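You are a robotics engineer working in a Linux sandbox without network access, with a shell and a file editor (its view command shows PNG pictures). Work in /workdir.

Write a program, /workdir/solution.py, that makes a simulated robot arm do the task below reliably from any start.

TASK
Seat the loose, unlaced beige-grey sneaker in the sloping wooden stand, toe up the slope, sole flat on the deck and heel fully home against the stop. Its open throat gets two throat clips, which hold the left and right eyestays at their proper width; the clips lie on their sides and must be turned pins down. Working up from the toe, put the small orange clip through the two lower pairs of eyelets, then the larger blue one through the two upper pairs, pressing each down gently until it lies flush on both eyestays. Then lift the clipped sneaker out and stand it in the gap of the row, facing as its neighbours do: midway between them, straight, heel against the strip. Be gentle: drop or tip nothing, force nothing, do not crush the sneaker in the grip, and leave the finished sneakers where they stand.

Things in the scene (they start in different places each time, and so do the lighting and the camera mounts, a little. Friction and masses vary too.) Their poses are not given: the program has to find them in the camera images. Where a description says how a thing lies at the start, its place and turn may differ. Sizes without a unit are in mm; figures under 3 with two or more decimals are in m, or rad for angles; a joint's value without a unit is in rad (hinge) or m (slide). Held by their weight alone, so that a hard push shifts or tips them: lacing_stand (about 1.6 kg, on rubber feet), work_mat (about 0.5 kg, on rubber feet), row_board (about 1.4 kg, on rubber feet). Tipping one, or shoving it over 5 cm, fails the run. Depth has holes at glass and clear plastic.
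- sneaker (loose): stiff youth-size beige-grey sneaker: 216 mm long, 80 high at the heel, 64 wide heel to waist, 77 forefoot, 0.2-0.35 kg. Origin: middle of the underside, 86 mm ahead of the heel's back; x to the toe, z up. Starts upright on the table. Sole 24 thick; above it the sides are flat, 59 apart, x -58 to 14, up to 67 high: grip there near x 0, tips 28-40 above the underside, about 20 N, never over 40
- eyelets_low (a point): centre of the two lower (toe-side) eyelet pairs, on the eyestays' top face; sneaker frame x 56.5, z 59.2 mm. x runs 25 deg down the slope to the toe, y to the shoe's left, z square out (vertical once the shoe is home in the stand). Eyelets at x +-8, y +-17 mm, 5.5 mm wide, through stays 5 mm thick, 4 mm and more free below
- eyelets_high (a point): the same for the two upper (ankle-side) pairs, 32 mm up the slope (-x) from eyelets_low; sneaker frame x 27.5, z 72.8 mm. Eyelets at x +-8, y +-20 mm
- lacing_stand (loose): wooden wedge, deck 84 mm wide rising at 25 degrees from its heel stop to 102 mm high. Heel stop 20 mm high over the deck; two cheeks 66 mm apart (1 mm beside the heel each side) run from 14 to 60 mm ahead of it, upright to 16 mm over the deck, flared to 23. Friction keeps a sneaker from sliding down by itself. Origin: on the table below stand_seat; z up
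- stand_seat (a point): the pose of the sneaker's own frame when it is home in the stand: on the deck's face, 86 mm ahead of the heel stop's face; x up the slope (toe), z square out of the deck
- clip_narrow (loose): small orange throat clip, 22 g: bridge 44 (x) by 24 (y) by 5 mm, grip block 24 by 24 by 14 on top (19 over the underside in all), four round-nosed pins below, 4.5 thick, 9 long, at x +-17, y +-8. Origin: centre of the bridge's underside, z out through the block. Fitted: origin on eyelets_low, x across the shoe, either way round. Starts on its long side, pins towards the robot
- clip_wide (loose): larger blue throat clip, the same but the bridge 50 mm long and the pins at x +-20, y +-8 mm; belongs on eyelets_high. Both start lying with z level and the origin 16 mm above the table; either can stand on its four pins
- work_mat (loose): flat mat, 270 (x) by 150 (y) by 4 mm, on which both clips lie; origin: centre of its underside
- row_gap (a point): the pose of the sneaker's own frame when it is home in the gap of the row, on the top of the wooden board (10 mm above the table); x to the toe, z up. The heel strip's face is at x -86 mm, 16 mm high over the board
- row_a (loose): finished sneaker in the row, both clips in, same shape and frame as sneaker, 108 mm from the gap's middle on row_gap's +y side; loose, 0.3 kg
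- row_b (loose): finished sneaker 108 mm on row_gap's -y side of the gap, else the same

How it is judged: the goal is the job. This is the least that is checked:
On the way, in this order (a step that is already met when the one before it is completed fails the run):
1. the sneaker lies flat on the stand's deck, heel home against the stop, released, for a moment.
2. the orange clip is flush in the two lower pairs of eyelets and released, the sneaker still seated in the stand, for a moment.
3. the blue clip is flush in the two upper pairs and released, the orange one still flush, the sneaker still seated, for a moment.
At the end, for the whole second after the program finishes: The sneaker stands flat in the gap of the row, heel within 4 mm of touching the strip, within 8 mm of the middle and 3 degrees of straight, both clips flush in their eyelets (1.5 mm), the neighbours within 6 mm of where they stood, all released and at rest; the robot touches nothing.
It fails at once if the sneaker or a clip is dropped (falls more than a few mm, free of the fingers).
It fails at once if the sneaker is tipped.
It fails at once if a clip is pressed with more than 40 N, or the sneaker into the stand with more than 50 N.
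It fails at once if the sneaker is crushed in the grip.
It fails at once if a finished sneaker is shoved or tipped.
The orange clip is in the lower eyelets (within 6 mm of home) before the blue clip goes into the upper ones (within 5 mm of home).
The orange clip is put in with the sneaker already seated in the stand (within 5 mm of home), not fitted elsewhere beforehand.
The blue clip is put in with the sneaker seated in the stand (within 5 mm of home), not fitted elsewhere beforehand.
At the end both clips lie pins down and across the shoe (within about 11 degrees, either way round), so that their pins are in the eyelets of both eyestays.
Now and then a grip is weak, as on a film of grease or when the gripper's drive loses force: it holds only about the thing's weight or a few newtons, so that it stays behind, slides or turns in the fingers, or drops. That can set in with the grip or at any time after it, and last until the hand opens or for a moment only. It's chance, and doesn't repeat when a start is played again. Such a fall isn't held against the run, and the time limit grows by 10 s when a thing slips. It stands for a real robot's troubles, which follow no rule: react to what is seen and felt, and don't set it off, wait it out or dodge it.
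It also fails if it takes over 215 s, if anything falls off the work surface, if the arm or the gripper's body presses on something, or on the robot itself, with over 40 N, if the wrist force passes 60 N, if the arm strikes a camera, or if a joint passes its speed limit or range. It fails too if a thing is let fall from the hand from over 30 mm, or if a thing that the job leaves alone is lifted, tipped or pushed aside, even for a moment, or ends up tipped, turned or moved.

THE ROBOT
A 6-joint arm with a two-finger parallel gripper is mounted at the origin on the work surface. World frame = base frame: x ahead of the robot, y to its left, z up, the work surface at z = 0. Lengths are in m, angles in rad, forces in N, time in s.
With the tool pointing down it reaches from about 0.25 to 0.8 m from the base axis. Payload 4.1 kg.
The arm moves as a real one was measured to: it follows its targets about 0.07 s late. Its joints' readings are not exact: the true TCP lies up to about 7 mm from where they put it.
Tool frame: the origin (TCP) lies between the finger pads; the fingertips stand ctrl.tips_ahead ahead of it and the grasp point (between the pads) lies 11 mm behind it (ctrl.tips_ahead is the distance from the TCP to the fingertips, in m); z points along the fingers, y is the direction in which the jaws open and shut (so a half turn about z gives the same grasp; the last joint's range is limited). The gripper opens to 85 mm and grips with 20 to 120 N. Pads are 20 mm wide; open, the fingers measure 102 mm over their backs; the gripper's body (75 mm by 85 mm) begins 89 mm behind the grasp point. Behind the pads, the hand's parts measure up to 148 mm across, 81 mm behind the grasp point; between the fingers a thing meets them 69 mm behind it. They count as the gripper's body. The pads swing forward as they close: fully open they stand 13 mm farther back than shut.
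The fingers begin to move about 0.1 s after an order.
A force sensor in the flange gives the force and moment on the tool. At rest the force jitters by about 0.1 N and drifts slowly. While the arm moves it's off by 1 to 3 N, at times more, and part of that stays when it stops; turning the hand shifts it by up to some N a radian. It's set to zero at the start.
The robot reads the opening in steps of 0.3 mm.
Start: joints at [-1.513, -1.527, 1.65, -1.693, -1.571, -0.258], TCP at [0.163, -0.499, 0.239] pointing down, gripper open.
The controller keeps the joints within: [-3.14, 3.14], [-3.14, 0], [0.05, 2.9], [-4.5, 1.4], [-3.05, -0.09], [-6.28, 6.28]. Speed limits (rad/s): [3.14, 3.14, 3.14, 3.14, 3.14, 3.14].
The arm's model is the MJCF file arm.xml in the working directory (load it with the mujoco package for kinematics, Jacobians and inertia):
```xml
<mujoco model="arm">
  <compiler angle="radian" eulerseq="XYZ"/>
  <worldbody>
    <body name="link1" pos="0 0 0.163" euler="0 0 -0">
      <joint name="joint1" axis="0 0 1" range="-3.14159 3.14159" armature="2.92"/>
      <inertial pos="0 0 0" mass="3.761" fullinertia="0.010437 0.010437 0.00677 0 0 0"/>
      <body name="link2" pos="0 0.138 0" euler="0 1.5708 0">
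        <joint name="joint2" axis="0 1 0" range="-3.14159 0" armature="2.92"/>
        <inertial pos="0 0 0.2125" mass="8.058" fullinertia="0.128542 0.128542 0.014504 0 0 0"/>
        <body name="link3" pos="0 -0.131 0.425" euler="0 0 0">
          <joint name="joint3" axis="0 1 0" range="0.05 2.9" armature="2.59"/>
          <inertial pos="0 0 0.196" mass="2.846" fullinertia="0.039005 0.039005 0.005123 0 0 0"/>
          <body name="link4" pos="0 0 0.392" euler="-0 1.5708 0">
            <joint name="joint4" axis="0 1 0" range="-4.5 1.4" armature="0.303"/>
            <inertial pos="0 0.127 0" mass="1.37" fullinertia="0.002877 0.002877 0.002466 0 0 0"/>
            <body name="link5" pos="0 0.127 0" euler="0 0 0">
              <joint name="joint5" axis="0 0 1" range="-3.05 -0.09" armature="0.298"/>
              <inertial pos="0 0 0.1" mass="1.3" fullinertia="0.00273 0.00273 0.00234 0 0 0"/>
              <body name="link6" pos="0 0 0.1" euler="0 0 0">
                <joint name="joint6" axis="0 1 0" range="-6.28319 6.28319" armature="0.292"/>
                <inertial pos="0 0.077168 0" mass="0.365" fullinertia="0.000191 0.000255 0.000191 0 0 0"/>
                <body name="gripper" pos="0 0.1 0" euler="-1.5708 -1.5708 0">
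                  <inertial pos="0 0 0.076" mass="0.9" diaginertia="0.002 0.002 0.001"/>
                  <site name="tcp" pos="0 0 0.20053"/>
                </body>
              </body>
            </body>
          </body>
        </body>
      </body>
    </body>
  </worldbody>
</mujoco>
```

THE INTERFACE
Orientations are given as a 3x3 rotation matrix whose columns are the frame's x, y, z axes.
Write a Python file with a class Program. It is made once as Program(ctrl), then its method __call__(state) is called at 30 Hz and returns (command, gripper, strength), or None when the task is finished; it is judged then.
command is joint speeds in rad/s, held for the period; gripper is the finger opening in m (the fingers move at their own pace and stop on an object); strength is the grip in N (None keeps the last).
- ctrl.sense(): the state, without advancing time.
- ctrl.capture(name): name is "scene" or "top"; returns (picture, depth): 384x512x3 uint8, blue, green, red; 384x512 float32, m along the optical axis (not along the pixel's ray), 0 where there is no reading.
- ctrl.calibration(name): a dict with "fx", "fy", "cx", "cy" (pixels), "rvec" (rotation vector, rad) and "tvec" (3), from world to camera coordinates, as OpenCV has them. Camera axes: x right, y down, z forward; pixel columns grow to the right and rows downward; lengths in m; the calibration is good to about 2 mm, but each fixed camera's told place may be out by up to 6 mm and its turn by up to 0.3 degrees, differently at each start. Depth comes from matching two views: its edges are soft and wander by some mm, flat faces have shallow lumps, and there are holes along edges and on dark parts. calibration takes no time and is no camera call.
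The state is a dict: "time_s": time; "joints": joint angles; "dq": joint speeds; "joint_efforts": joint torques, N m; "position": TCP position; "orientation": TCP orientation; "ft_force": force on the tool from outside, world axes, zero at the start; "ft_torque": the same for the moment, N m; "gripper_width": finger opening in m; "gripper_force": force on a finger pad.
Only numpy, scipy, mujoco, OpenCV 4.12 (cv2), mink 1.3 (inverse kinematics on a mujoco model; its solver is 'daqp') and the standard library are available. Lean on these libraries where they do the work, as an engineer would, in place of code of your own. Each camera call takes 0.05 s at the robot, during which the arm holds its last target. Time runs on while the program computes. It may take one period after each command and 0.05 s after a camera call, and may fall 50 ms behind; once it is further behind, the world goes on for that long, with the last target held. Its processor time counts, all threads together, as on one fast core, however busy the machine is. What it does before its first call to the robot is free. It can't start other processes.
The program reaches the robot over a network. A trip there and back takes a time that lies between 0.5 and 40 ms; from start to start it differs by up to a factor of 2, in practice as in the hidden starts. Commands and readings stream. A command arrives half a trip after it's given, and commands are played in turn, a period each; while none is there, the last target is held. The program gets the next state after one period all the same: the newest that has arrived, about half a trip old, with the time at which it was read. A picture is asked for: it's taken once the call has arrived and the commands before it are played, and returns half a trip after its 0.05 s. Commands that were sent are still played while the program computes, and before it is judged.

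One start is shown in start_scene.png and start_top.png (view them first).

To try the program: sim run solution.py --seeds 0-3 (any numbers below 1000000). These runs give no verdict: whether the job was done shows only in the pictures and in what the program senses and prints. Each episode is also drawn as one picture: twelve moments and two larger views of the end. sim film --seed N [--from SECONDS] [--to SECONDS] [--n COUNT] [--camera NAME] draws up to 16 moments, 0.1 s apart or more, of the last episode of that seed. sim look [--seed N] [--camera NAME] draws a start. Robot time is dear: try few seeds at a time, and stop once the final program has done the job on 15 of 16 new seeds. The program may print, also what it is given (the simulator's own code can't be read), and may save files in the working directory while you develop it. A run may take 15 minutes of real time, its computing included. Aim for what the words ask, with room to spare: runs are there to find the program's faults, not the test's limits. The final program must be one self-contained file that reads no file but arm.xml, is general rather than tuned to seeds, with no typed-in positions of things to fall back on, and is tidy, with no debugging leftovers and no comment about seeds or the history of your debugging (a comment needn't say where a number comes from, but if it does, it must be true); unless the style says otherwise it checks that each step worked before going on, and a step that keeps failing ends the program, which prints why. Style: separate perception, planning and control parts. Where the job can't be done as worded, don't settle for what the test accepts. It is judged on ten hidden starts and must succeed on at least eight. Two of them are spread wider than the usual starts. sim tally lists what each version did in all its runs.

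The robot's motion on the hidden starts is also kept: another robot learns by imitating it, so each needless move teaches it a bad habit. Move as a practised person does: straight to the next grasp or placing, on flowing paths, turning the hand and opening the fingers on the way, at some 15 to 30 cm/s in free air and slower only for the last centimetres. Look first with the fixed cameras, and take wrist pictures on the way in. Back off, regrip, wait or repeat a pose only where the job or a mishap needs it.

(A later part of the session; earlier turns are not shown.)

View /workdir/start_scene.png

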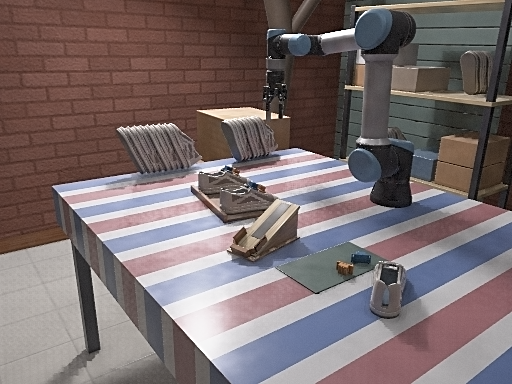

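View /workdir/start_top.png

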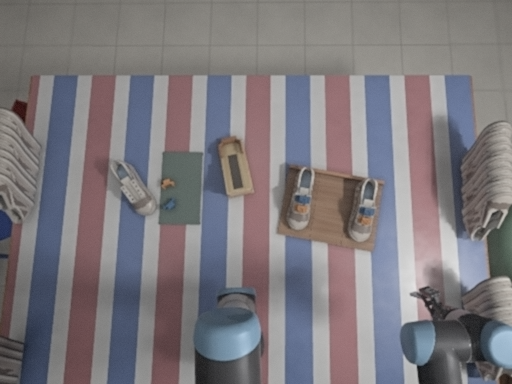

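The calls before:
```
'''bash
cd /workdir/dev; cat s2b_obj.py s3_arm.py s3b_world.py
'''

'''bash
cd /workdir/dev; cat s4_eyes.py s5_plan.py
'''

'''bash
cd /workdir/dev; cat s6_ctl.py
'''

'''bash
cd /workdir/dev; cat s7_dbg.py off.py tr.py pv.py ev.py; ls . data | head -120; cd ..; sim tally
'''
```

```text


def planar_change(T, change):
    """T shifted by (x, y) and turned about the vertical through its own origin."""
    moved = pose(rotvec=change[2] * Z) @ T
    moved[:3, 3] = T[:3, 3] + (change[0], change[1], 0)
    return moved


def best_of(fits):
    return min(fits, key=lambda fit: fit[0])


PLANAR, FREE = [0, 1, 5], [0, 1, 2, 3, 4, 5]


def fit_sneaker(points, T, axes):
    """Move a sneaker along some of its own six axes to fit depth points.  Returns (misfit, pose)."""
    local = apply(inverse(T), points)
    units = np.array([1, 1, 1, 12, 12, 12]) * MM

    def change(x):
        six = np.zeros(6)
        six[axes] = x * units[axes]
        return pose(40 * MM * Z + six[:3], six[3:]) @ pose(-40 * MM * Z)

    def errors(x):
        return sneaker_distance(apply(inverse(change(x)), local)) / MM

    x, _ = refine(errors, np.full(len(axes), 2.0), rounds=12, scale=5.0)
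    return np.minimum(abs(errors(x)), 12).mean() * MM, T @ change(x)


def long_axis(points):
    middle = points.mean(0)
    return middle, np.linalg.svd(points[:, :2] - middle[:2], full_matrices=False)[2][0]


def sneaker_guesses(points, floor):
    middle, axis = long_axis(points)
    return [planar(*(middle[:2] - 0.02 * a), np.arctan2(a[1], a[0]), floor) for a in (axis, -axis)]


def guess_stand(points):
    """How far points are from being a slope like the deck, and the stand's pose if they are."""
    middle, axis = long_axis(points)
    along = (points[:, :2] - middle[:2]) @ axis
    axis = axis * np.sign(along @ points[:, 2])
    rise = (points[:, :2] - middle[:2]) @ axis * np.tan(SLOPE)
    origin = middle[:2] + axis * (np.percentile(rise, 98) / np.tan(SLOPE) - 0.113)
    return np.median(abs(points[:, 2] - middle[2] - rise)), planar(*origin, np.arctan2(axis[1], axis[0]))


def raised_things(camera, depth, valid):
    """Depth points of each thing of about a sneaker's size, among the valid pixels."""
    cloud = camera.cloud(depth)
    raised = valid & (depth > 0) & within_reach(cloud) & (cloud[..., 2] > 0.027) & (cloud[..., 2] < 0.19)
    mask = ndimage.binary_fill_holes(cv2.morphologyEx(np.uint8(raised), cv2.MORPH_CLOSE, np.ones((3, 3))))
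    mask = cv2.morphologyEx(np.uint8(mask), cv2.MORPH_OPEN, np.ones((7, 7)))
    count, labels, stats, _ = cv2.connectedComponentsWithStats(mask, connectivity=4)
    return [cloud[raised & (labels == i)] for i in range(1, count) if 500 < stats[i, cv2.CC_STAT_AREA] < 2600]


def match_edges(camera, colour, edges, reach):
    """Pair short pieces of straight world edges with the nearest strong edges in a picture.
    Returns the pieces' middles, their normals in the picture and the pixels found."""
    image = np.float32(colour)
    offsets = np.arange(-reach - 0.75, reach + 0.76, 0.25)
    anchors, normals, targets = [], [], []
    for a, b in edges:
        ends = camera.project(np.array([a, b]))
        length = np.linalg.norm(ends[1] - ends[0])
        normal = (ends[1] - ends[0])[::-1] * (1, -1) / length
        cuts = np.linspace(2 / length, 1 - 2 / length, max(3, int(length / 8) + 2))
        for start, stop in zip(cuts, cuts[1:]):
            piece = a + np.linspace(start, stop, 7)[:, None] * (b - a)
            pixels = camera.project(piece)
            grid = np.float32(pixels[:, None] + offsets[:, None] * normal)
            profile = cv2.remap(image, grid[..., 0], grid[..., 1], cv2.INTER_CUBIC).mean(0)
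            strength = np.linalg.norm(profile[4:] - profile[:-4], axis=1)
            i = 1 + np.argmax(strength[1:-1] * (1 - 0.3 * (offsets[3:-3] / reach) ** 2))
            before, peak, after = strength[i - 1:i + 2]
            if peak > max(before, after, 6):
                fine = 0.25 * (after - before) / (2 * (2 * peak - before - after))
                anchors.append(piece[3])
                normals.append(normal)
                targets.append(pixels[3] + (offsets[i + 2] + fine) * normal)
    return np.array(anchors), np.array(normals), np.array(targets)


def fit_edges(camera, colour, T, edges, reaches=(3.0, 2.0, 1.5)):
    """Refine a planar pose so that a model's edges lie on the picture's; None if they do not."""
    for reach in reaches:
        anchors, normals, targets = match_edges(camera, colour, [apply(T, e) for e in edges], reach)
        if len(anchors) < 8:
            return None
        anchors = apply(inverse(T), anchors)

        def errors(change):
            return ((camera.project(apply(planar_change(T, change), anchors)) - targets) * normals).sum(1)

        fit = least_squares(errors, np.zeros(3), loss="cauchy", f_scale=0.4, x_scale=(1, 1, 10))
        T = planar_change(T, fit.x)
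    return T if np.median(abs(fit.fun)) < 0.5 else None


BOX_FACES = [(0, -1, [0, 1, 2, 3]), (0, 1, [4, 5, 6, 7]), (1, -1, [0, 1, 4, 5]),
             (1, 1, [2, 3, 6, 7]), (2, -1, [0, 2, 4, 6]), (2, 1, [1, 3, 5, 7])]


def clip_faces(camera, clip, T):
    """The faces of a clip that look at the camera, far to near, labelled 1 to 3 by their axis."""
    eye = apply(inverse(T), camera.eye)
    bridge, block, *pins = clip_boxes(clip)
    faces = []
    for corners in pins + [bridge, block] if eye[2] > 0 else [block, bridge] + pins:
        corners = apply(T, corners)
        faces += [(corners[index], axis + 1) for axis, side, index in BOX_FACES if side * eye[axis] > 0]
    return faces


def tint(colour, clip):
    """How much of the clip's own hue each pixel shows; near zero or less on the mat and in shadow."""
    b, g, r = np.moveaxis(np.float32(colour), -1, 0)
    if clip is ORANGE:
        return np.minimum(r - g, 1.5 * (g - b)) - 0.08 * r
    return np.minimum(1.5 * (b - g), 2.5 * (g - r) - 0.6 * (b - g) - 0.15 * g) - 0.06 * b


class ClipView:
    """Compares a clip drawn at some pose with one picture.  Only the colour across the ground's
    own counts, so that shadows do not.  `ground` is a picture without the clip; if there is none
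    the ground is taken to be plain.  `usable` masks the pixels that may be compared."""

    def __init__(self, camera, colour, clip, T, usable=None, ground=None):
        self.camera, self.clip = camera, clip
        self.window = Window(camera, apply(T, np.vstack(clip_boxes(clip))), 6)
        patch = np.float32(self.window.cut(colour))
        other = cv2.dilate(np.uint8(tint(patch, BLUE if clip is ORANGE else ORANGE) > 3), np.ones((3, 3))) > 0
        near = cv2.dilate(np.uint8(tint(patch, clip) > 3), np.ones((5, 5))) > 0
        self.used = ~other if usable is None else ~other & self.window.cut(usable)
        if ground is None:
            around = patch[self.used & ~near]
            ground = np.broadcast_to(np.median(around, axis=0) if len(around) else np.ones(3), patch.shape)
        else:
            ground = self.window.cut(ground)
        ground = ground[self.used] + 1e-3
        ground /= np.linalg.norm(ground, axis=1, keepdims=True)
        self.across = np.eye(3) - ground[:, :, None] * ground[:, None]
        self.values = (self.across @ patch[self.used][..., None]).ravel()

    def errors(self, T):
        faces = self.window.draw(clip_faces(self.camera, self.clip, T), [1, 2, 3], HUE_BLUR)[self.used]
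        shares = np.c_[faces.sum(1), faces]
        basis = (shares[:, None, :, None] * self.across[:, :, None]).reshape(-1, 12)
        ridge = np.diag([1e-3] * 3 + [0.5] * 9)
        return basis @ np.linalg.solve(basis.T @ basis + ridge, basis.T @ self.values) - self.values


def refine(errors, steps, rounds=8, scale=4.0):
    """Robust Gauss-Newton with coarse differences, for errors that come from drawn pictures."""
    def cost(e):
        return float(np.log1p((e / scale) ** 2).sum())

    x = np.zeros(len(steps))
    e = errors(x)
    for _ in range(rounds):
        J = np.array([(errors(x + d) - errors(x - d)) / 2 for d in np.diag(steps)]).T
        JW = J.T / (1 + (e / scale) ** 2)
        move = -np.clip(np.linalg.solve(JW @ J + 1e-3 * np.eye(len(x)), JW @ e), -3, 3)
        trials = [(errors(x + k * move * steps), k) for k in (1.0, 2.0)]
        best, k = min(trials, key=lambda trial: cost(trial[0]))
        if cost(best) >= cost(e):
            break
        x, e = x + k * move * steps, best
        if abs(k * move).max() < 0.1:
            break
    return x, cost(e)


def find_blob(strength):
    """Centre pixel of the strongest patch in a map of tints, or None."""
    strength = cv2.GaussianBlur(np.float32(np.maximum(strength, 0)), (0, 0), 1.5)
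    _, peak, _, (u, v) = cv2.minMaxLoc(strength)
    if peak < 4:
        return None
    labels, _ = ndimage.label(strength > 0.35 * peak)
    return np.array(ndimage.center_of_mass(labels == labels[v, u]))[::-1]


def fit_resting_clip(views, support, ways):
    """Pose of a clip that rests in one of some ways on a plane, near the plane frame's origin."""
    def errors(T):
        return np.concatenate([view.errors(T) for view in views])

    fits = []
    for way in ways:
        turns = np.arange(0, 360 if way is ON_SIDE else 180, 15) * DEG
        guesses = [support @ pose(rotvec=turn * Z) for turn in turns]
        first = int(np.argmin([(errors(T @ way) ** 2).sum() for T in guesses]))
        for T in [guesses[first]] + [guesses[first - 12]] * (way is ON_SIDE):
            change, cost = refine(lambda x: errors(T @ planar(*x) @ way), np.array([MM, MM, 0.05]))
            fits.append((cost, T @ planar(*change) @ way))
    note("  clipfit", [round(f[0]) for f in fits])
    return best_of(fits)


def find_mat(camera, picture):
    """Pose of the mat's top face, or None."""
    b, g, r = np.moveaxis(cv2.GaussianBlur(np.float32(picture.colour), (0, 0), 1), -1, 0)
    cloud = camera.cloud(picture.depth)
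    green = (g - np.maximum(b, r) > 1 + 0.012 * g) & (within_reach(cloud) | (picture.depth == 0))
    green = cv2.morphologyEx(np.uint8(green), cv2.MORPH_OPEN, np.ones((3, 3)))
    outlines = cv2.findContours(green, cv2.RETR_EXTERNAL, cv2.CHAIN_APPROX_SIMPLE)[0]
    if not outlines:
        return None
    corners = [camera.on_plane(pixel, MAT_TOP)[:2] for pixel in max(outlines, key=cv2.contourArea)[:, 0]]
    centre, size, angle = cv2.minAreaRect(np.float32(corners))
    rough = planar(*centre, (angle + 90 * (size[1] > size[0])) * DEG, MAT_TOP)
    return fit_edges(camera, picture.colour, rough, MAT_EDGES)


def find_eyelets(camera, colour, sneaker, hiding=(), reach=7 * MM, turn=6 * DEG, otherwise=None):
    """Refine a sneaker's pose, within the level plane, by the dark dots of its eyelets.
    Returns `otherwise` if too few of them show."""
    holes = apply(sneaker, EYELETS)
    window = Window(camera, holes, 8)
    grey = np.log(np.float32(window.cut(colour)).mean(2) + 5)
    grey = cv2.GaussianBlur(cv2.resize(grey, None, fx=4, fy=4, interpolation=cv2.INTER_CUBIC), (0, 0), 1.5)
    # A dot is darker than its surroundings in every direction: the lesser curvature is positive.
    uu, vv, uv = (cv2.Sobel(grey, cv2.CV_32F, *order, ksize=5) for order in ((2, 0), (0, 2), (1, 1)))
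    dots = np.maximum((uu + vv) / 2 - np.hypot((uu - vv) / 2, uv), 0)
    holes = holes[~camera.hides(hiding, holes)]
    if len(holes) < 4:
        return otherwise
    centre = apply(sneaker, EYELETS.mean(0))
    best = np.zeros(3)
    for scale in (1.0, 0.15):
        grid = np.linspace(-scale, scale, 15)
        changes = best + np.stack(np.meshgrid(grid, grid, grid), -1).reshape(-1, 3) * (reach, reach, turn)
        points = holes + changes[:, None] * (1, 1, 0) + changes[:, None, 2:] * np.cross(Z, holes - centre)
        at = np.float32((camera.project(points) - window.low + 0.5) * 4 - 0.5)
        strengths = cv2.remap(dots, at[..., 0], at[..., 1], cv2.INTER_LINEAR)
        index = np.argmax((strengths ** 0.7).sum(1))
        best = changes[index]
    find_eyelets.dbg = strengths[index]
    if np.sort(strengths[index])[-4] < 0.2:
        return otherwise
    return pose(centre + best * (1, 1, 0), best[2] * Z) @ pose(-centre) @ sneaker


class Arm:
    """The arm's kinematics, with the joint offsets and base shift found by calibration."""

    LOW = np.array([-3.14, -3.14, 0.05, -4.5, -3.05, -6.28])
    HIGH = np.array([3.14, 0.0, 2.9, 1.4, -0.09, 6.28])

    def __init__(self):
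        beside = os.path.join(os.path.dirname(os.path.abspath(globals().get("__file__", "."))), "arm.xml")
        self.model = mujoco.MjModel.from_xml_path("arm.xml" if os.path.exists("arm.xml") else beside)
        self.data = mujoco.MjData(self.model)
        self.errors = np.zeros(9)

    def tool(self, q, errors=None):
        errors = self.errors if errors is None else errors
        self.data.qpos[:] = q + errors[:6]
        mujoco.mj_kinematics(self.model, self.data)
        T = np.eye(4)
        T[:3, :3] = self.data.site_xmat[0].reshape(3, 3)
        T[:3, 3] = self.data.site_xpos[0] + errors[6:]
        return T

    def solve(self, target, q, steps=40, tolerance=1e-5):
        """Joint angles near q that put the tool at the target, or None."""
        jacobian = np.zeros((6, 6))
        for _ in range(steps):
            T = self.tool(q)
            error = np.r_[target[:3, 3] - T[:3, 3], rotvec_of(target[:3, :3] @ T[:3, :3].T)]
            if abs(error).max() < tolerance:
                return q if np.all((q > self.LOW + 0.03) & (q < self.HIGH - 0.03)) else None
            mujoco.mj_comPos(self.model, self.data)
            mujoco.mj_jacSite(self.model, self.data, jacobian[:3], jacobian[3:], 0)
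            step = jacobian.T @ np.linalg.solve(jacobian @ jacobian.T + 1e-6 * np.eye(6), error)
            q = q + step * min(1.0, 0.4 / abs(step).max())
        return None

    def links(self, q):
        """The arm behind the gripper as capsules (end, end, radius)."""
        self.tool(q)

        def at(body, point):
            return self.data.xpos[body] + self.data.xmat[body].reshape(3, 3) @ point + self.errors[6:]

        return [(at(2, (0, 0, 0)), at(2, (0, 0, 0.425)), 0.062),
                (at(2, (0, 0.02, 0.425)), at(3, (0, -0.01, 0)), 0.066),
                (at(3, (0, 0, 0)), at(3, (0, 0, 0.392)), 0.043),
                (at(4, (0, -0.025, 0)), at(4, (0, 0.127, 0)), 0.044),
                (at(5, (0, 0, -0.025)), at(5, (0, 0, 0.1)), 0.044),
                (at(6, (0, -0.025, 0)), at(6, (0, 0.06, 0)), 0.044)]

    def outline(self, q, margin=0.004):
        """The links as convex point sets, for masking what they hide."""
        ball = np.array([p for p in itertools.product((-1, 0, 1), repeat=3) if any(p)], float)
        ball /= np.linalg.norm(ball, axis=1, keepdims=True)
        return [np.r_[a + ball * (r + margin), b + ball * (r + margin)] for a, b, r in self.links(q)]


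SNEAKER_BOXES = [box((-86, 20), (-32, 32), (0, 80)), box((20, 75), (-38, 38), (0, 52)),
                 box((75, 130), (-38, 38), (0, 46))]
THROAT_BOX = box((-27, 27), (-16, 50), (-22, 0))
STAND_BOXES = [box((-98, 132), (-46, 46), (-110, 0)), box((-98, -26), (-43, 43), (0, 23))]
BOARD_BOXES = [box((-100, 162), (-174, 174), (-10, 0)), box((-100, -86), (-174, 174), (0, 16))]


class World:
    """Where things are.  A thing in the hand has no pose here."""

    def __init__(self, sneaker, seat, mat, gap):
        self.sneaker, self.seat, self.mat, self.gap = sneaker, seat, mat, gap
        self.loose = {}         # pose of each clip that lies about
        self.fitted = set()     # the clips that are in the sneaker

    @property
    def row(self):
        return [self.gap @ pose(side * ROW_PITCH * Y) for side in (-1, 1)]

    @property
    def seated(self):
        if self.sneaker is None:
            return False
        offset = inverse(self.seat) @ self.sneaker
        return bool(np.all(abs(offset[:3, 3]) < (0.0025, 0.007, 0.004)) and np.linalg.norm(rotvec_of(offset)) < 0.1)

    def obstacles(self, without=None):
        """Boxes as (pose, corners)."""
        boxes = [(self.seat, b) for b in STAND_BOXES] + [(self.gap, b) for b in BOARD_BOXES]
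        sneakers = [(T, (ORANGE, BLUE)) for T in self.row]
        if self.sneaker is not None:
            sneakers.append((self.sneaker, self.fitted))
        clips = [(clip, T) for clip, T in self.loose.items() if clip is not without]
        for T, fitted in sneakers:
            boxes += [(T, b) for b in SNEAKER_BOXES] + [(T @ ORANGE.home, THROAT_BOX)]
            clips += [(clip, T @ clip.home) for clip in fitted]
        return boxes + [(T, b) for clip, T in clips for b in clip_boxes(clip)[:2]]

    def supports(self):
        """Planes on which a thing may come to rest, as (pose, half sizes), the highest first."""
        planes = [(self.seat @ pose(0.02 * X), (0.11, 0.042)), (self.gap @ pose(0.03 * X), (0.13, 0.174)),
                  (self.mat, (0.135, 0.075)), (np.eye(4), (np.inf, np.inf))]
        if self.sneaker is not None:
            planes.insert(0, (self.sneaker @ ORANGE.home @ pose(0.016 * Y), (0.032, 0.045)))
        return planes


class Obstacles:
    """Distance from points to the table and a set of boxes."""

    def __init__(self, boxes):
        frames = np.array([inverse(T @ pose(corners.mean(0))) for T, corners in boxes])
        self.turn = frames[:, :3, :3].reshape(-1, 3).T
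        self.shift = frames[:, :3, 3].ravel()
        self.half = np.array([np.ptp(corners, axis=0) / 2 for _, corners in boxes])

    def to_boxes(self, points):
        outside = abs(points @ self.turn + self.shift).reshape(len(points), -1, 3) - self.half
        return np.sqrt((np.maximum(outside, 0) ** 2).sum(2).min(1))

    def to_all(self, points):
        return np.minimum(self.to_boxes(points), points[:, 2])
```

```text


Look = namedtuple("Look", "top scene hiding")


class Eyes:
    """The two fixed cameras.  The levelled top camera defines the world; the scene camera and
    the arm's joint errors are fitted to it from shared edges and from sightings of the hand."""

    # The joint errors, the base's shift, the scene camera's shift and its turn: their usual
    # values, as measured on this arm, and how far from these they are likely to be.
    USUAL = np.array([-3.0, 5.5, 2.8, -1.8] + [0] * 11) * MM
    SPREAD = np.array([3.0] * 6 + [4, 4, 0.7] + [5, 5, 1] + [1, 1, 4]) * MM
    HAND_MIDDLE = np.array([0, 0, -0.09])

    def __init__(self, ctrl, arm):
        self.ctrl, self.arm = ctrl, arm
        self.top = Camera(ctrl.calibration("top"), blur=0.8)
        self.scene = Camera(ctrl.calibration("scene"), blur=0.5)
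        self.scene_levelled = None
        self.first = self.first_state = None
        self.shared_edges = None
        self.sightings = []
        self.centrings = []
        self.corrections = self.USUAL

    def take(self, name, count):
        shots = [self.ctrl.capture(name) for _ in range(count)]
        depths = np.array([depth for _, depth in shots])
        return Picture(np.mean([colour for colour, _ in shots], axis=0, dtype=np.float32),
                       depths.sum(0) / np.maximum((depths > 0).sum(0), 1))

    def look(self, count=1):
        """Pictures from both cameras, and the robot's parts that may hide things in them."""
        top, scene = self.take("top", count), self.take("scene", 1)
        state = self.ctrl.sense()
        return Look(top, scene, self.robot_parts(state["joints"], state["gripper_width"]))

    def robot_parts(self, q, width):
        black, pads = hand_parts(width)
        tool = self.arm.tool(q)
        return self.arm.outline(q) + [apply(tool, part) for part in black + pads]

    # ---- the first look

    def survey(self):
        """Level the cameras and find everything on the table."""
        top, scene, _ = self.first = self.look(3)
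        self.first_state = self.ctrl.sense()
        self.top.level(top.depth)
        self.scene.level(scene.depth)
        self.scene_levelled = copy.copy(self.scene)

        things = raised_things(self.top, top.depth, True)
        if len(things) < 4:
            raise StepFailed("cannot see the stand and three sneakers")
        slopes = [guess_stand(points) for points in things]
        index = np.argmin([misfit for misfit, _ in slopes])
        stand = fit_edges(self.top, top.colour, slopes[index][1], TAPE_EDGES + DECK_EDGES)
        mat = find_mat(self.top, top)
        if stand is None or mat is None:
            raise StepFailed("cannot make out the stand and the mat")
        self.register_scene(scene.colour, stand, mat)

        del things[index]
        fits = [best_of(fit_sneaker(points[::4], T, PLANAR + [2]) for T in sneaker_guesses(points, 0.005))
                for points in things]
        sneaker, gap = self.split_row(top, [T for _, T in sorted(fits, key=lambda fit: fit[0])[:3]])
        sneaker = find_eyelets(self.top, top.colour, sneaker, otherwise=sneaker)
        world = World(sneaker, stand @ STAND_TO_SEAT, mat, gap)
        for clip in (ORANGE, BLUE):
            pixel = find_blob(tint(top.colour, clip) * self.top.covers([apply(mat, OVER_MAT)]))
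            if pixel is None:
                raise StepFailed(f"cannot see the {clip.name} clip")
            support = planar(*self.top.on_plane(pixel, 0.02)[:2], 0, MAT_TOP)
            view = ClipView(self.top, top.colour, clip, support @ ON_SIDE, self.top.covers([apply(mat, MAT_INSIDE)]))
            world.loose[clip] = fit_resting_clip([view], support, [ON_SIDE])[1]
        return world

    def split_row(self, picture, sneakers):
        """Tell the loose sneaker from the row's two, and place the gap by their four clips."""
        def misfit(pair):
            a, b = (sneakers[i] for i in pair)
            return np.linalg.norm(abs(apply(inverse(a), b[:3, 3])) - 2 * ROW_PITCH * Y)

        pair = min(itertools.combinations(range(3), 2), key=misfit)
        if misfit(pair) > 0.04:
            raise StepFailed("cannot make out the row")
        a, b = (sneakers[i] for i in pair)
        along = np.cross(a[:3, 3] - b[:3, 3], Z)
        along *= np.sign(along @ (a[:3, 0] + b[:3, 0]))
        gap = planar(*(a[:2, 3] + b[:2, 3]) / 2, np.arctan2(along[1], along[0]), BOARD_TOP)
        loose = sneakers[3 - sum(pair)]
        return (planar(*loose[:2, 3], heading(loose)),
                self.align_by_clips(picture, gap, [pose(side * ROW_PITCH * Y) for side in (-1, 1)]))

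    def align_by_clips(self, picture, T, sneakers):
        """Refine a frame in its own plane by the clips of the sneakers that stand in it."""
        views = [(ClipView(self.top, picture.colour, clip, T @ at @ clip.home), at @ clip.home)
                 for at in sneakers for clip in (ORANGE, BLUE)]
        change, _ = refine(lambda x: np.concatenate([view.errors(T @ planar(*x) @ at) for view, at in views]),
                           np.array([1.5 * MM, 1.5 * MM, 0.015]))
        return T @ planar(*change)

    # ---- calibration

    def register_scene(self, colour, stand, mat):
        """Bring the scene camera into line with the top camera on the mat's and stand's edges."""
        edges = []
        for edge in MAT_EDGES:
            edge = apply(mat, edge)
            faces_camera = (edge.mean(0) - mat[:3, 3]) @ (self.scene.eye - edge.mean(0)) > 0
            edges.append(edge - faces_camera * MAT_TOP * Z)
        edges += [apply(stand, edge) for edge in TAPE_EDGES + DECK_EDGES]
        for reach in (5.0, 2.5, 1.5):
            self.shared_edges = match_edges(self.scene, colour, edges, reach)
            self.calibrate()

    def calibrate(self):
        """Robust least squares over everything seen so far."""
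        anchors, normals, targets = self.shared_edges

        def errors(x):
            views = {self.top: self.top.T, self.scene: self.scene_levelled.moved(x[9:])}
            parts = [(x - self.USUAL) / self.SPREAD,
                     ((self.scene.project(anchors, views[self.scene]) - targets) * normals).sum(1) / 0.6]
            for camera, q, pixel, weight in self.sightings:
                middle = apply(self.arm.tool(q, x[:9]), self.HAND_MIDDLE)
                parts.append(weight @ (camera.project(middle, views[camera]) - pixel))
            for q, from_world in self.centrings:
                parts.append(apply(from_world @ self.arm.tool(q, x[:9]), -0.01 * Z)[1:2] / (0.7 * MM))
            return np.concatenate(parts)

        x = self.corrections
        for tolerance in (np.inf, 2.5, 2.5):
            e = errors(x)
            J = np.array([errors(x + 0.01 * d) - e for d in np.diag(self.SPREAD)]).T / 0.01
            JW = J.T * np.r_[np.ones(15), 1 / (1 + (e[15:] / tolerance) ** 2)]
            x = x - self.SPREAD * np.linalg.solve(JW @ J, JW @ e)
        self.corrections = x
        self.arm.errors = x[:9]
        self.scene.T = self.scene_levelled.moved(x[9:])

    def sight_hand(self, look, ground, state):
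        """Note where the hand shows in a look, against another look in which it was elsewhere."""
        q = state["joints"]
        tool, outline = self.arm.tool(q), self.arm.outline(q)
        for camera, now, before in zip((self.top, self.scene), look, ground):
            seen = find_hand(camera, now.colour, before.colour, tool, state["gripper_width"], outline,
                             reach=4 if len(self.sightings) > 3 else 7)
            if seen is not None:
                self.sightings.append((camera, q, camera.project(apply(tool, self.HAND_MIDDLE)) + seen[0], seen[1]))

    def watch_hand(self):
        """Look at the resting hand and refine the calibration."""
        look = self.look()
        state = self.ctrl.sense()
        before = self.arm.tool(state["joints"])
        if self.first_state is not None:
            self.sight_hand(self.first, look, self.first_state)
            self.first_state = None
        self.sight_hand(look, self.first, state)
        self.calibrate()
        note("  calib", (self.arm.tool(state["joints"]) - before)[:3, 3] / MM, "".join("st"[s[0] is self.top] for s in self.sightings))
        return look

    def centre_on(self, q, sneaker):
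        """Use that, at joints q, the jaws were shut on a sneaker with this pose."""
        self.centrings.append((q, inverse(sneaker)))
        self.calibrate()

    # ---- later looks

    def eyelets(self, look, sneaker):
        return find_eyelets(self.top, look.top.colour, sneaker, look.hiding)

    def clip_shows(self, look, clip, T):
        """Whether the top camera sees a clip's hue at a pose; None if the place is hidden."""
        spots = apply(T, box((-6, 6), (-6, 6), (19,)))
        if self.top.hides(look.hiding, spots).any():
            return None
        u, v = self.top.project(spots).round().astype(int).T
        return bool(tint(look.top.colour[v, u], clip).mean() > 2)

    def find_sneaker(self, look, world, near):
        """Pose of the sneaker after it has left the hand near some point, or None if it does not show."""
        world.sneaker = None
        known = Obstacles(world.obstacles())

        def unexplained(camera, picture):
            cloud = camera.cloud(picture.depth)
            mask = (picture.depth > 0) & ~camera.covers(look.hiding) & (np.linalg.norm(cloud - near, axis=2) < 0.36)
            mask[mask] = known.to_all(cloud[mask]) > 0.009
            return cloud, mask

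        things = raised_things(self.top, look.top.depth, unexplained(self.top, look.top)[1])
        if not things:
            return None
        above = max(things, key=len)
        guesses = sneaker_guesses(above, max(0.0, np.median(above[:, 2]) - 0.05))
        guesses.append(world.seat @ pose(apply(inverse(world.seat), above.mean(0)) * (1, 1, 0) - 0.025 * X))
        _, T = best_of(fit_sneaker(above[::3], guess, FREE) for guess in guesses)
        cloud, mask = unexplained(self.scene, look.scene)
        beside = cloud[mask][sneaker_distance(apply(inverse(T), cloud[mask])) < 0.015]
        points = np.vstack([above[::3], beside[::4]])
        misfit, T = fit_sneaker(points, T, FREE)
        note("  sneaker", misfit / MM, T[:3, 3] / MM, rotvec_of(T) / DEG, T[:3, 2])
        if misfit > 0.0055 or T[2, 2] < 0.7:
            raise StepFailed("the sneaker is not upright")
        for plane, half in world.supports():
            local = inverse(plane) @ T
            if np.all(abs(local[:2, 3]) < half) and abs(local[2, 3]) < 0.007 and local[2, 2] > np.cos(7 * DEG):
                _, T = fit_sneaker(points, plane @ planar(*local[:2, 3], heading(local)), PLANAR)
                break
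        if all(self.clip_shows(look, clip, T @ clip.home) for clip in (ORANGE, BLUE)):
            change = inverse(T) @ self.align_by_clips(look.top, T, [np.eye(4)])
            note("  byclips", change[:2, 3] / MM, heading(change) / DEG)
            middle = (ORANGE.home[:3, 3] + BLUE.home[:3, 3]) / 2
            return T @ pose(apply(change, middle), 0.4 * heading(change) * Z) @ pose(-middle)
        return find_eyelets(self.top, look.top.colour, T, look.hiding, otherwise=T)

    def find_clip(self, look, world, clip):
        """Pose of a clip that has come to rest anywhere in view, in any of its ways; or None."""
        mat = apply(world.mat, OVER_MAT)
        before = cv2.dilate(np.maximum(tint(self.first.top.colour, clip), 0), np.ones((3, 3))) * ~self.top.covers([mat])
        free = within_reach(self.top.cloud(np.full((384, 512), self.top.eye[2]))) & ~self.top.covers(look.hiding)
        free = cv2.erode(np.uint8(free), np.ones((5, 5)))
        pixel = find_blob((tint(look.top.colour, clip) - 1.3 * before) * free)
        if pixel is None:
            return None
        for plane, half in world.supports():
            spot = self.top.on_plane(pixel, 0.017, plane)[:2]
            if np.all(abs(spot) < half):
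                break
        support = plane @ planar(*spot, 0)
        plain = plane is world.mat or support[2, 3] > 0.02
        views = []
        for camera, now, first in zip((self.top, self.scene), look, self.first):
            usable = ~camera.covers(look.hiding)
            if plane is world.mat:
                usable &= camera.covers([apply(world.mat, MAT_INSIDE)])
            views.append(ClipView(camera, now.colour, clip, support @ ON_PINS, usable, None if plain else first.colour))
        _, T = fit_resting_clip(views, support, [ON_SIDE, ON_PINS, ON_BLOCK])
        change, _ = refine(lambda x: views[0].errors(support @ planar(*x) @ inverse(support) @ T), np.array([MM, MM, 0.05]))
        T = support @ planar(*change) @ inverse(support) @ T
        note("  found", clip.name, T[:3, 3] / MM, T[:3, 2], change / MM)
        return T


# ======================================================================================
# Planning
# ======================================================================================

def box_points(corners, spacing):
    """Points on the surface of a box."""
    low, high = corners[0], corners[-1]
    axes = [np.linspace(a, b, int((b - a) / spacing) + 2) for a, b in zip(low, high)]
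    points = np.array(list(itertools.product(*axes)))
    return points[((points == low) | (points == high)).any(1)]


@functools.cache
def hand_points(width):
    """Points on the gripper's outside, in the tool frame."""
    black, pads = hand_parts(width)
    points = np.vstack([box_points(pad, 0.008) for pad in pads] + black
                       + [np.linspace(*part.reshape(2, -1, 3)[:, ::2], 4)[1:3].reshape(-1, 3) for part in black[:1]])
    return points[np.unique(np.round(points / 0.005), axis=0, return_index=True)[1]]


SNEAKER_POINTS = np.vstack([box_points(b, 0.035) for b in SNEAKER_BOXES])
SNEAKER_GRIP_X, SNEAKER_GRIP_Z = -1 * MM, 34 * MM


def sneaker_grasp():
    """Tool pose in the sneaker's frame."""
    return pose((SNEAKER_GRIP_X, 0, SNEAKER_GRIP_Z + tip_reach(SNEAKER_WIDTH)), np.pi * Y)


PAD_ABOVE_BRIDGE = 1.8      # mm


def clip_grasp(clip, lean):
    """Tool pose in a clip's frame, the hand leaning from the clip's z towards its y, and the width
    gripped.  The jaws take the block's ends, one corner of the pads just clear of the bridge and the
    other of the ground; from the pins' side they take the bridge's ends."""
    s, c = np.sin(lean), np.cos(lean)
    T = pose(rotvec=-lean * X) @ ACROSS @ pose(rotvec=np.pi * Y)
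    if c > -0.1:
        tip, width = np.array([0, np.sign(s) * min(0, 10 * c - 8.5), PAD_ABOVE_BRIDGE + 5 + 10 * abs(s)]) * MM, BLOCK_WIDTH
    else:
        tip, width = (2.5 * Z + 3 * T[:3, 2]) * MM, 2 * clip.half_length * MM
    T[:3, 3] = tip - T[:3, 2] * tip_reach(width)
    return T, width


Transfer = namedtuple("Transfer", "cost grasp width goal")
JAW_ROOM = 0.016


class Planner:
    """Chooses grasps and makes timed joint paths."""

    SPEED, NEAR_SPEED, ACCELERATION, JOINT_SPEED = 0.30, 0.10, 0.7, 1.7

    def __init__(self, arm, world):
        self.arm, self.world = arm, world

    def joints_for(self, tool, near):
        """Elbow-up joint angles for a tool pose, the last joint as near as can be to `near`'s."""
        wrist = apply(tool, -0.3 * Z)
        q = np.array([np.arctan2(wrist[1], wrist[0]) - 0.25, -1.3, 1.6, -1.9, -1.57, 0])
        turn = self.arm.tool(q)[:3, :3].T @ tool[:3, :3]
        q[5] = np.arctan2(turn[1, 0] - turn[0, 1], turn[0, 0] + turn[1, 1])
        q = self.arm.solve(tool, q, 25)
        if q is None or q[2] < 0.3:
            return None
        windings = q[5] + 2 * np.pi * np.arange(-2, 3)
        windings = windings[abs(windings) < 6.0]
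        q[5] = windings[np.argmin(abs(windings - near[5]))]
        return q

    def arm_clearance(self, q, obstacles):
        """Least room of the wrist to things, to the table and to the arm's own base and upper arm."""
        links = self.arm.links(q)
        wrist = np.vstack([np.c_[np.linspace(a, b, 4), np.full(4, r)] for a, b, r in links[3:]])
        upper = np.vstack([np.linspace(*links[0][:2], 10), np.linspace(0 * Z, 0.2 * Z, 5)])
        own = np.linalg.norm(wrist[:, None, :3] - upper, axis=2).min(1) - 0.07
        return (np.minimum(own, obstacles.to_all(wrist[:, :3])) - wrist[:, 3]).min()

    def room(self, tool, q, width, obstacles):
        return min(obstacles.to_boxes(apply(tool, hand_points(round(width, 3)))).min(), self.arm_clearance(q, obstacles))

    def effort(self, *joints):
        """A measure of the travel through some joint poses, which also shuns the last joint's ends."""
        steps = abs(np.diff(joints, axis=0)) @ (1, 1, 0.7, 0.5, 0.5, 0.35)
        return steps.sum() + 0.5 * max(0, abs(joints[-1][5]) - 4.5)

    def grasp_sneaker(self, q, destination):
        """The way round to grip the sneaker that needs least turning."""
        options = []
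        for grasp in (sneaker_grasp(), sneaker_grasp() @ HALF_TURN):
            at_pick = self.joints_for(self.world.sneaker @ grasp, q)
            at_place = None if at_pick is None else self.joints_for(destination @ grasp, at_pick)
            if at_place is not None:
                options.append((self.effort(q, at_pick, at_place), grasp))
        if not options:
            raise StepFailed("the sneaker is out of reach")
        return min(options, key=lambda option: option[0])[1]

    def transfers(self, q, clip, start, goals, leans):
        """Ways to take a clip from a pose to one of some goal poses in one grip, the best first."""
        obstacles = Obstacles(self.world.obstacles(without=clip))
        options = []
        for lean in leans * DEG:
            grasp, width = clip_grasp(clip, lean)
            pick = start @ grasp
            reachable = [goal for goal in goals if (goal @ grasp)[2, 2] < -np.cos(76 * DEG)]
            if pick[2, 2] > -np.cos(66 * DEG) or not reachable:
                continue
            ways = [(self.joints_for(start @ g, q), g) for g in (grasp, grasp @ HALF_TURN)]
            if any(at is None for at, _ in ways) or self.joints_for(pick @ pose(-0.04 * Z), q) is None:
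                continue
            at_pick, grasp = min(ways, key=lambda way: self.effort(q, way[0]))
            pick_room = self.room(pick, at_pick, width + JAW_ROOM, obstacles)
            if pick_room < 0.005:
                continue
            for goal in reachable:
                place = goal @ grasp
                at_place = self.joints_for(place, at_pick)
                if at_place is None or self.arm.solve(shifted(place, 0.04 * Z), at_place) is None:
                    continue
                if min(self.room(place, at_place, w, obstacles) for w in (width, width + JAW_ROOM)) < 0.003:
                    continue
                tilts = np.arccos(-np.array([pick[2, 2], place[2, 2]]).clip(-1, 1))
                cost = (0.5 * self.effort(q, at_pick, at_place) + 4 * (tilts ** 2).sum()
                        + 100 * max(0, 0.015 - pick_room) + 3 * max(0, 0.7 - min(at_pick[2], at_place[2])))
                options.append(Transfer(cost, grasp, width, goal))
        return sorted(options, key=lambda option: option.cost)

    def fitting(self, q, clip, start):
        """The best way to put a clip straight into its eyelets, or None."""
        home = self.world.sneaker @ clip.home
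        return next(iter(self.transfers(q, clip, start, [home, home @ HALF_TURN], np.arange(-75, 76, 5))), None)

    def mat_spots(self, clip):
        """Places on the mat with room for a clip."""
        obstacles = Obstacles(self.world.obstacles(without=clip))
        spots = apply(self.world.mat, box((-85, 0, 85), (-35, 35), (0,)))
        return [spot for spot in spots if obstacles.to_boxes(spot[None] + 0.02 * Z)[0] > 0.05]

    def staging(self, q, clip, start):
        """A move that lays a clip on the mat so that it can be fitted from there, or None."""
        leans = np.array([0, 45, 75, 90, 135, -45, -75, -90, -135])
        spots = self.mat_spots(clip) + [start[:3, 3]] * bool(start[2, 3] < 0.018)
        for spot in sorted(spots, key=lambda spot: np.linalg.norm(spot - start[:3, 3])):
            rests = [planar(*spot[:2], turn, MAT_TOP) @ ON_SIDE @ flip
                     for turn in np.arange(0, 360, 30) * DEG for flip in (np.eye(4), HALF_TURN)]
            tried = []
            for option in self.transfers(q, clip, start, rests, leans):
                if len(tried) < 6 and not any(option.goal is goal for goal in tried):
                    tried.append(option.goal)
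                    onward = self.fitting(q, clip, option.goal)
                    if onward is not None and abs(onward.grasp[2, 2]) > np.cos(56 * DEG):
                        return option
        return None

    def set_down(self, q, clip, grasp):
        """A pose on the mat at which to put down a clip that is in the hand."""
        obstacles = Obstacles(self.world.obstacles())
        options = []
        for spot, turn in itertools.product(self.mat_spots(clip), np.arange(0, 360, 45) * DEG):
            for way in (ON_PINS, ON_SIDE, ON_SIDE @ HALF_TURN):
                goal = planar(*spot[:2], turn, MAT_TOP) @ way
                at = self.joints_for(goal @ grasp, q) if (goal @ grasp)[2, 2] < -np.cos(56 * DEG) else None
                if at is not None and self.room(goal @ grasp, at, 0.04, obstacles) > 0.015:
                    options.append((self.effort(q, at), goal))
        if not options:
            raise StepFailed("there is no room to put the clip down")
        return best_of(options)[1]

    def viewpoint(self, q, hides):
        """A near, raised tool pose at whose joints the count `hides` is low."""
        tool = self.arm.tool(q)
        bearing = np.arctan2(tool[1, 3], tool[0, 3])
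        jaws = np.arctan2(tool[1, 1], tool[0, 1])
        options = []
        for radius, swing in itertools.product((0.45, 0.36, 0.29), (0, 0.3, -0.3, 0.6, -0.6, 1.0, -1.0)):
            place = radius * np.array([np.cos(bearing + swing), np.sin(bearing + swing)])
            goal = planar(*place, jaws - np.pi / 2 + swing, 0.21) @ pose(rotvec=np.pi * Y)
            at = self.joints_for(goal, q)
            if at is not None and abs(bearing + swing) < 1.3:
                options.append((hides(at) + self.effort(q, at), goal))
        return best_of(options)[1]

    def path(self, q, goal, depart, approach, width, load=None, end_speed=0.0):
        """Joint angles per tick: straight along `depart`, over an arch that clears everything,
        and straight in from `goal` + `approach`.  `load` holds points of what the hand carries."""
        start = self.arm.tool(q)
        leave, enter = shifted(start, depart), shifted(goal, approach)
        q_leave, q_enter = self.arm.solve(leave, q), self.joints_for(enter, q)
        if q_leave is None or q_enter is None:
            raise StepFailed("a pose on the way is out of reach")
        obstacles = Obstacles(self.world.obstacles())
        points = hand_points(round(width, 3))
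        points = points if load is None else np.vstack([points, load])
        a, b = leave[:3, 3], enter[:3, 3]
        ends = [min(0.015, 0.7 * obstacles.to_all(apply(T, points)).min()) for T in (leave, enter)]
        u = np.linspace(0, 1, 41)
        progress = np.clip((u - 0.04) / 0.92, 0, 1)
        blend = q_leave + (progress ** 2 * (3 - 2 * progress))[:, None] * (q_enter - q_leave)
        turned = [self.arm.tool(joints) for joints in blend]
        best = None
        for rise in (0.0, 0.025, 0.05, 0.08, 0.12, 0.17):
            line = self.arch(a, b, depart, approach, rise)(u)
            poses = [shifted(T, p - T[:3, 3]) for T, p in zip(turned, line)]
            needed = np.minimum(0.02, np.minimum(ends[0] + 0.1 * np.linalg.norm(line - a, axis=1),
                                                 ends[1] + 0.1 * np.linalg.norm(line - b, axis=1)))
            spare = min(obstacles.to_all(apply(T, points)).min() - need
                        for T, need in zip(poses[2:-1:2], needed[2:-1:2]))
            if best is None or spare > best[0]:
                arch = [self.arm.solve(T, joints) for T, joints in zip(poses, blend)]
                if all(joints is not None for joints in arch):
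                    best = (spare, arch, rise)
                    if spare >= 0:
                        break
        if best is None or best[0] < -0.008:
            raise StepFailed("found no free path")
        note("  path", round(best[0] / MM), best[2]) if best[0] < 0 else 0
        out, back = self.line(q, start, depart), self.line(best[1][-1], enter, -np.asarray(approach))
        limits = [self.NEAR_SPEED] * (len(out) - 1) + [self.SPEED] * len(u) + [self.NEAR_SPEED] * (len(back) - 1)
        return self.timed(np.array(out[:-1] + best[1] + back[1:]), np.array(limits), end_speed)

    @staticmethod
    def arch(a, b, depart, approach, rise):
        """A smooth curve from a to b that leaves and arrives along the given directions."""
        span = np.linalg.norm(b - a)
        out, back = (v / (np.linalg.norm(v) + 1e-9) * min(0.02 + rise / 3, span / 4) for v in (depart, approach))
        high = [a + out + (b - a) * 0.2, b + back + (a - b) * 0.2]
        if rise > 0:
            for point in high:
                point[2] = max(point[2], max(a[2], b[2]) + 2 * min(rise, 0.05) - 0.075) + max(rise - 0.03, rise / 2)
        middle = (high[0] + high[1]) / 2
        middle[:2] *= max(1, 0.42 / np.linalg.norm(middle[:2]))
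        return BSpline([0, 0, 0, 0, 0.25, 0.5, 0.75, 1, 1, 1, 1],
                       [a, a + out, high[0], middle, high[1], b + back, b], 3)

    def line(self, q, start, offset):
        joints = [q]
        for share in np.linspace(0, 1, int(np.ceil(np.linalg.norm(offset) / 0.008)) + 1)[1:]:
            joints.append(self.arm.solve(shifted(start, share * offset), joints[-1]))
            if joints[-1] is None:
                raise StepFailed("a pose on the way is out of reach")
        return joints

    def straight(self, q, goal, speed, end_speed=0.0):
        """Joint angles per tick for a short move."""
        end = self.arm.solve(goal, q)
        if end is None:
            raise StepFailed("a pose on the way is out of reach")
        return self.timed(np.linspace(q, end, 12), np.full(12, speed), end_speed)

    def timed(self, joints, limits, end_speed):
        """Sample a joint path per tick within the speed and acceleration limits."""
        places = np.array([self.arm.tool(q)[:3, 3] for q in joints])
        steps = np.hypot(np.linalg.norm(np.diff(places, axis=0), axis=1),
                         0.6 * abs(np.diff(joints, axis=0)).max(1) * self.SPEED / self.JOINT_SPEED) + 1e-7
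        s = np.r_[0, np.cumsum(steps)]
        curve = CubicSpline(s, joints)
        fine = np.linspace(0, s[-1], 200)
        speed = np.minimum(np.interp(fine, s, limits), self.JOINT_SPEED / (abs(curve(fine, 1)).max(1) + 1e-9))
        bend = np.linalg.norm(CubicSpline(s, places)(fine, 2), axis=1)
        speed = np.minimum(speed, np.sqrt(2 * self.ACCELERATION / (bend + 1e-9)))
        speed[0], speed[-1] = 0.0, end_speed
        gain = 2 * self.ACCELERATION * abs(fine[:, None] - fine)
        speed = np.sqrt((speed ** 2 + gain).min(1))
        times = np.r_[0, np.cumsum(2 * fine[1] / (speed[1:] + speed[:-1]))]
        ticks = np.arange(-4 * DT, times[-1] + 5 * DT, DT)
        along = np.interp(ticks, times, fine) + end_speed * np.maximum(ticks - times[-1], 0)
        return list(curve(np.convolve(along, np.ones(5) / 5, "valid")[1:]))
```

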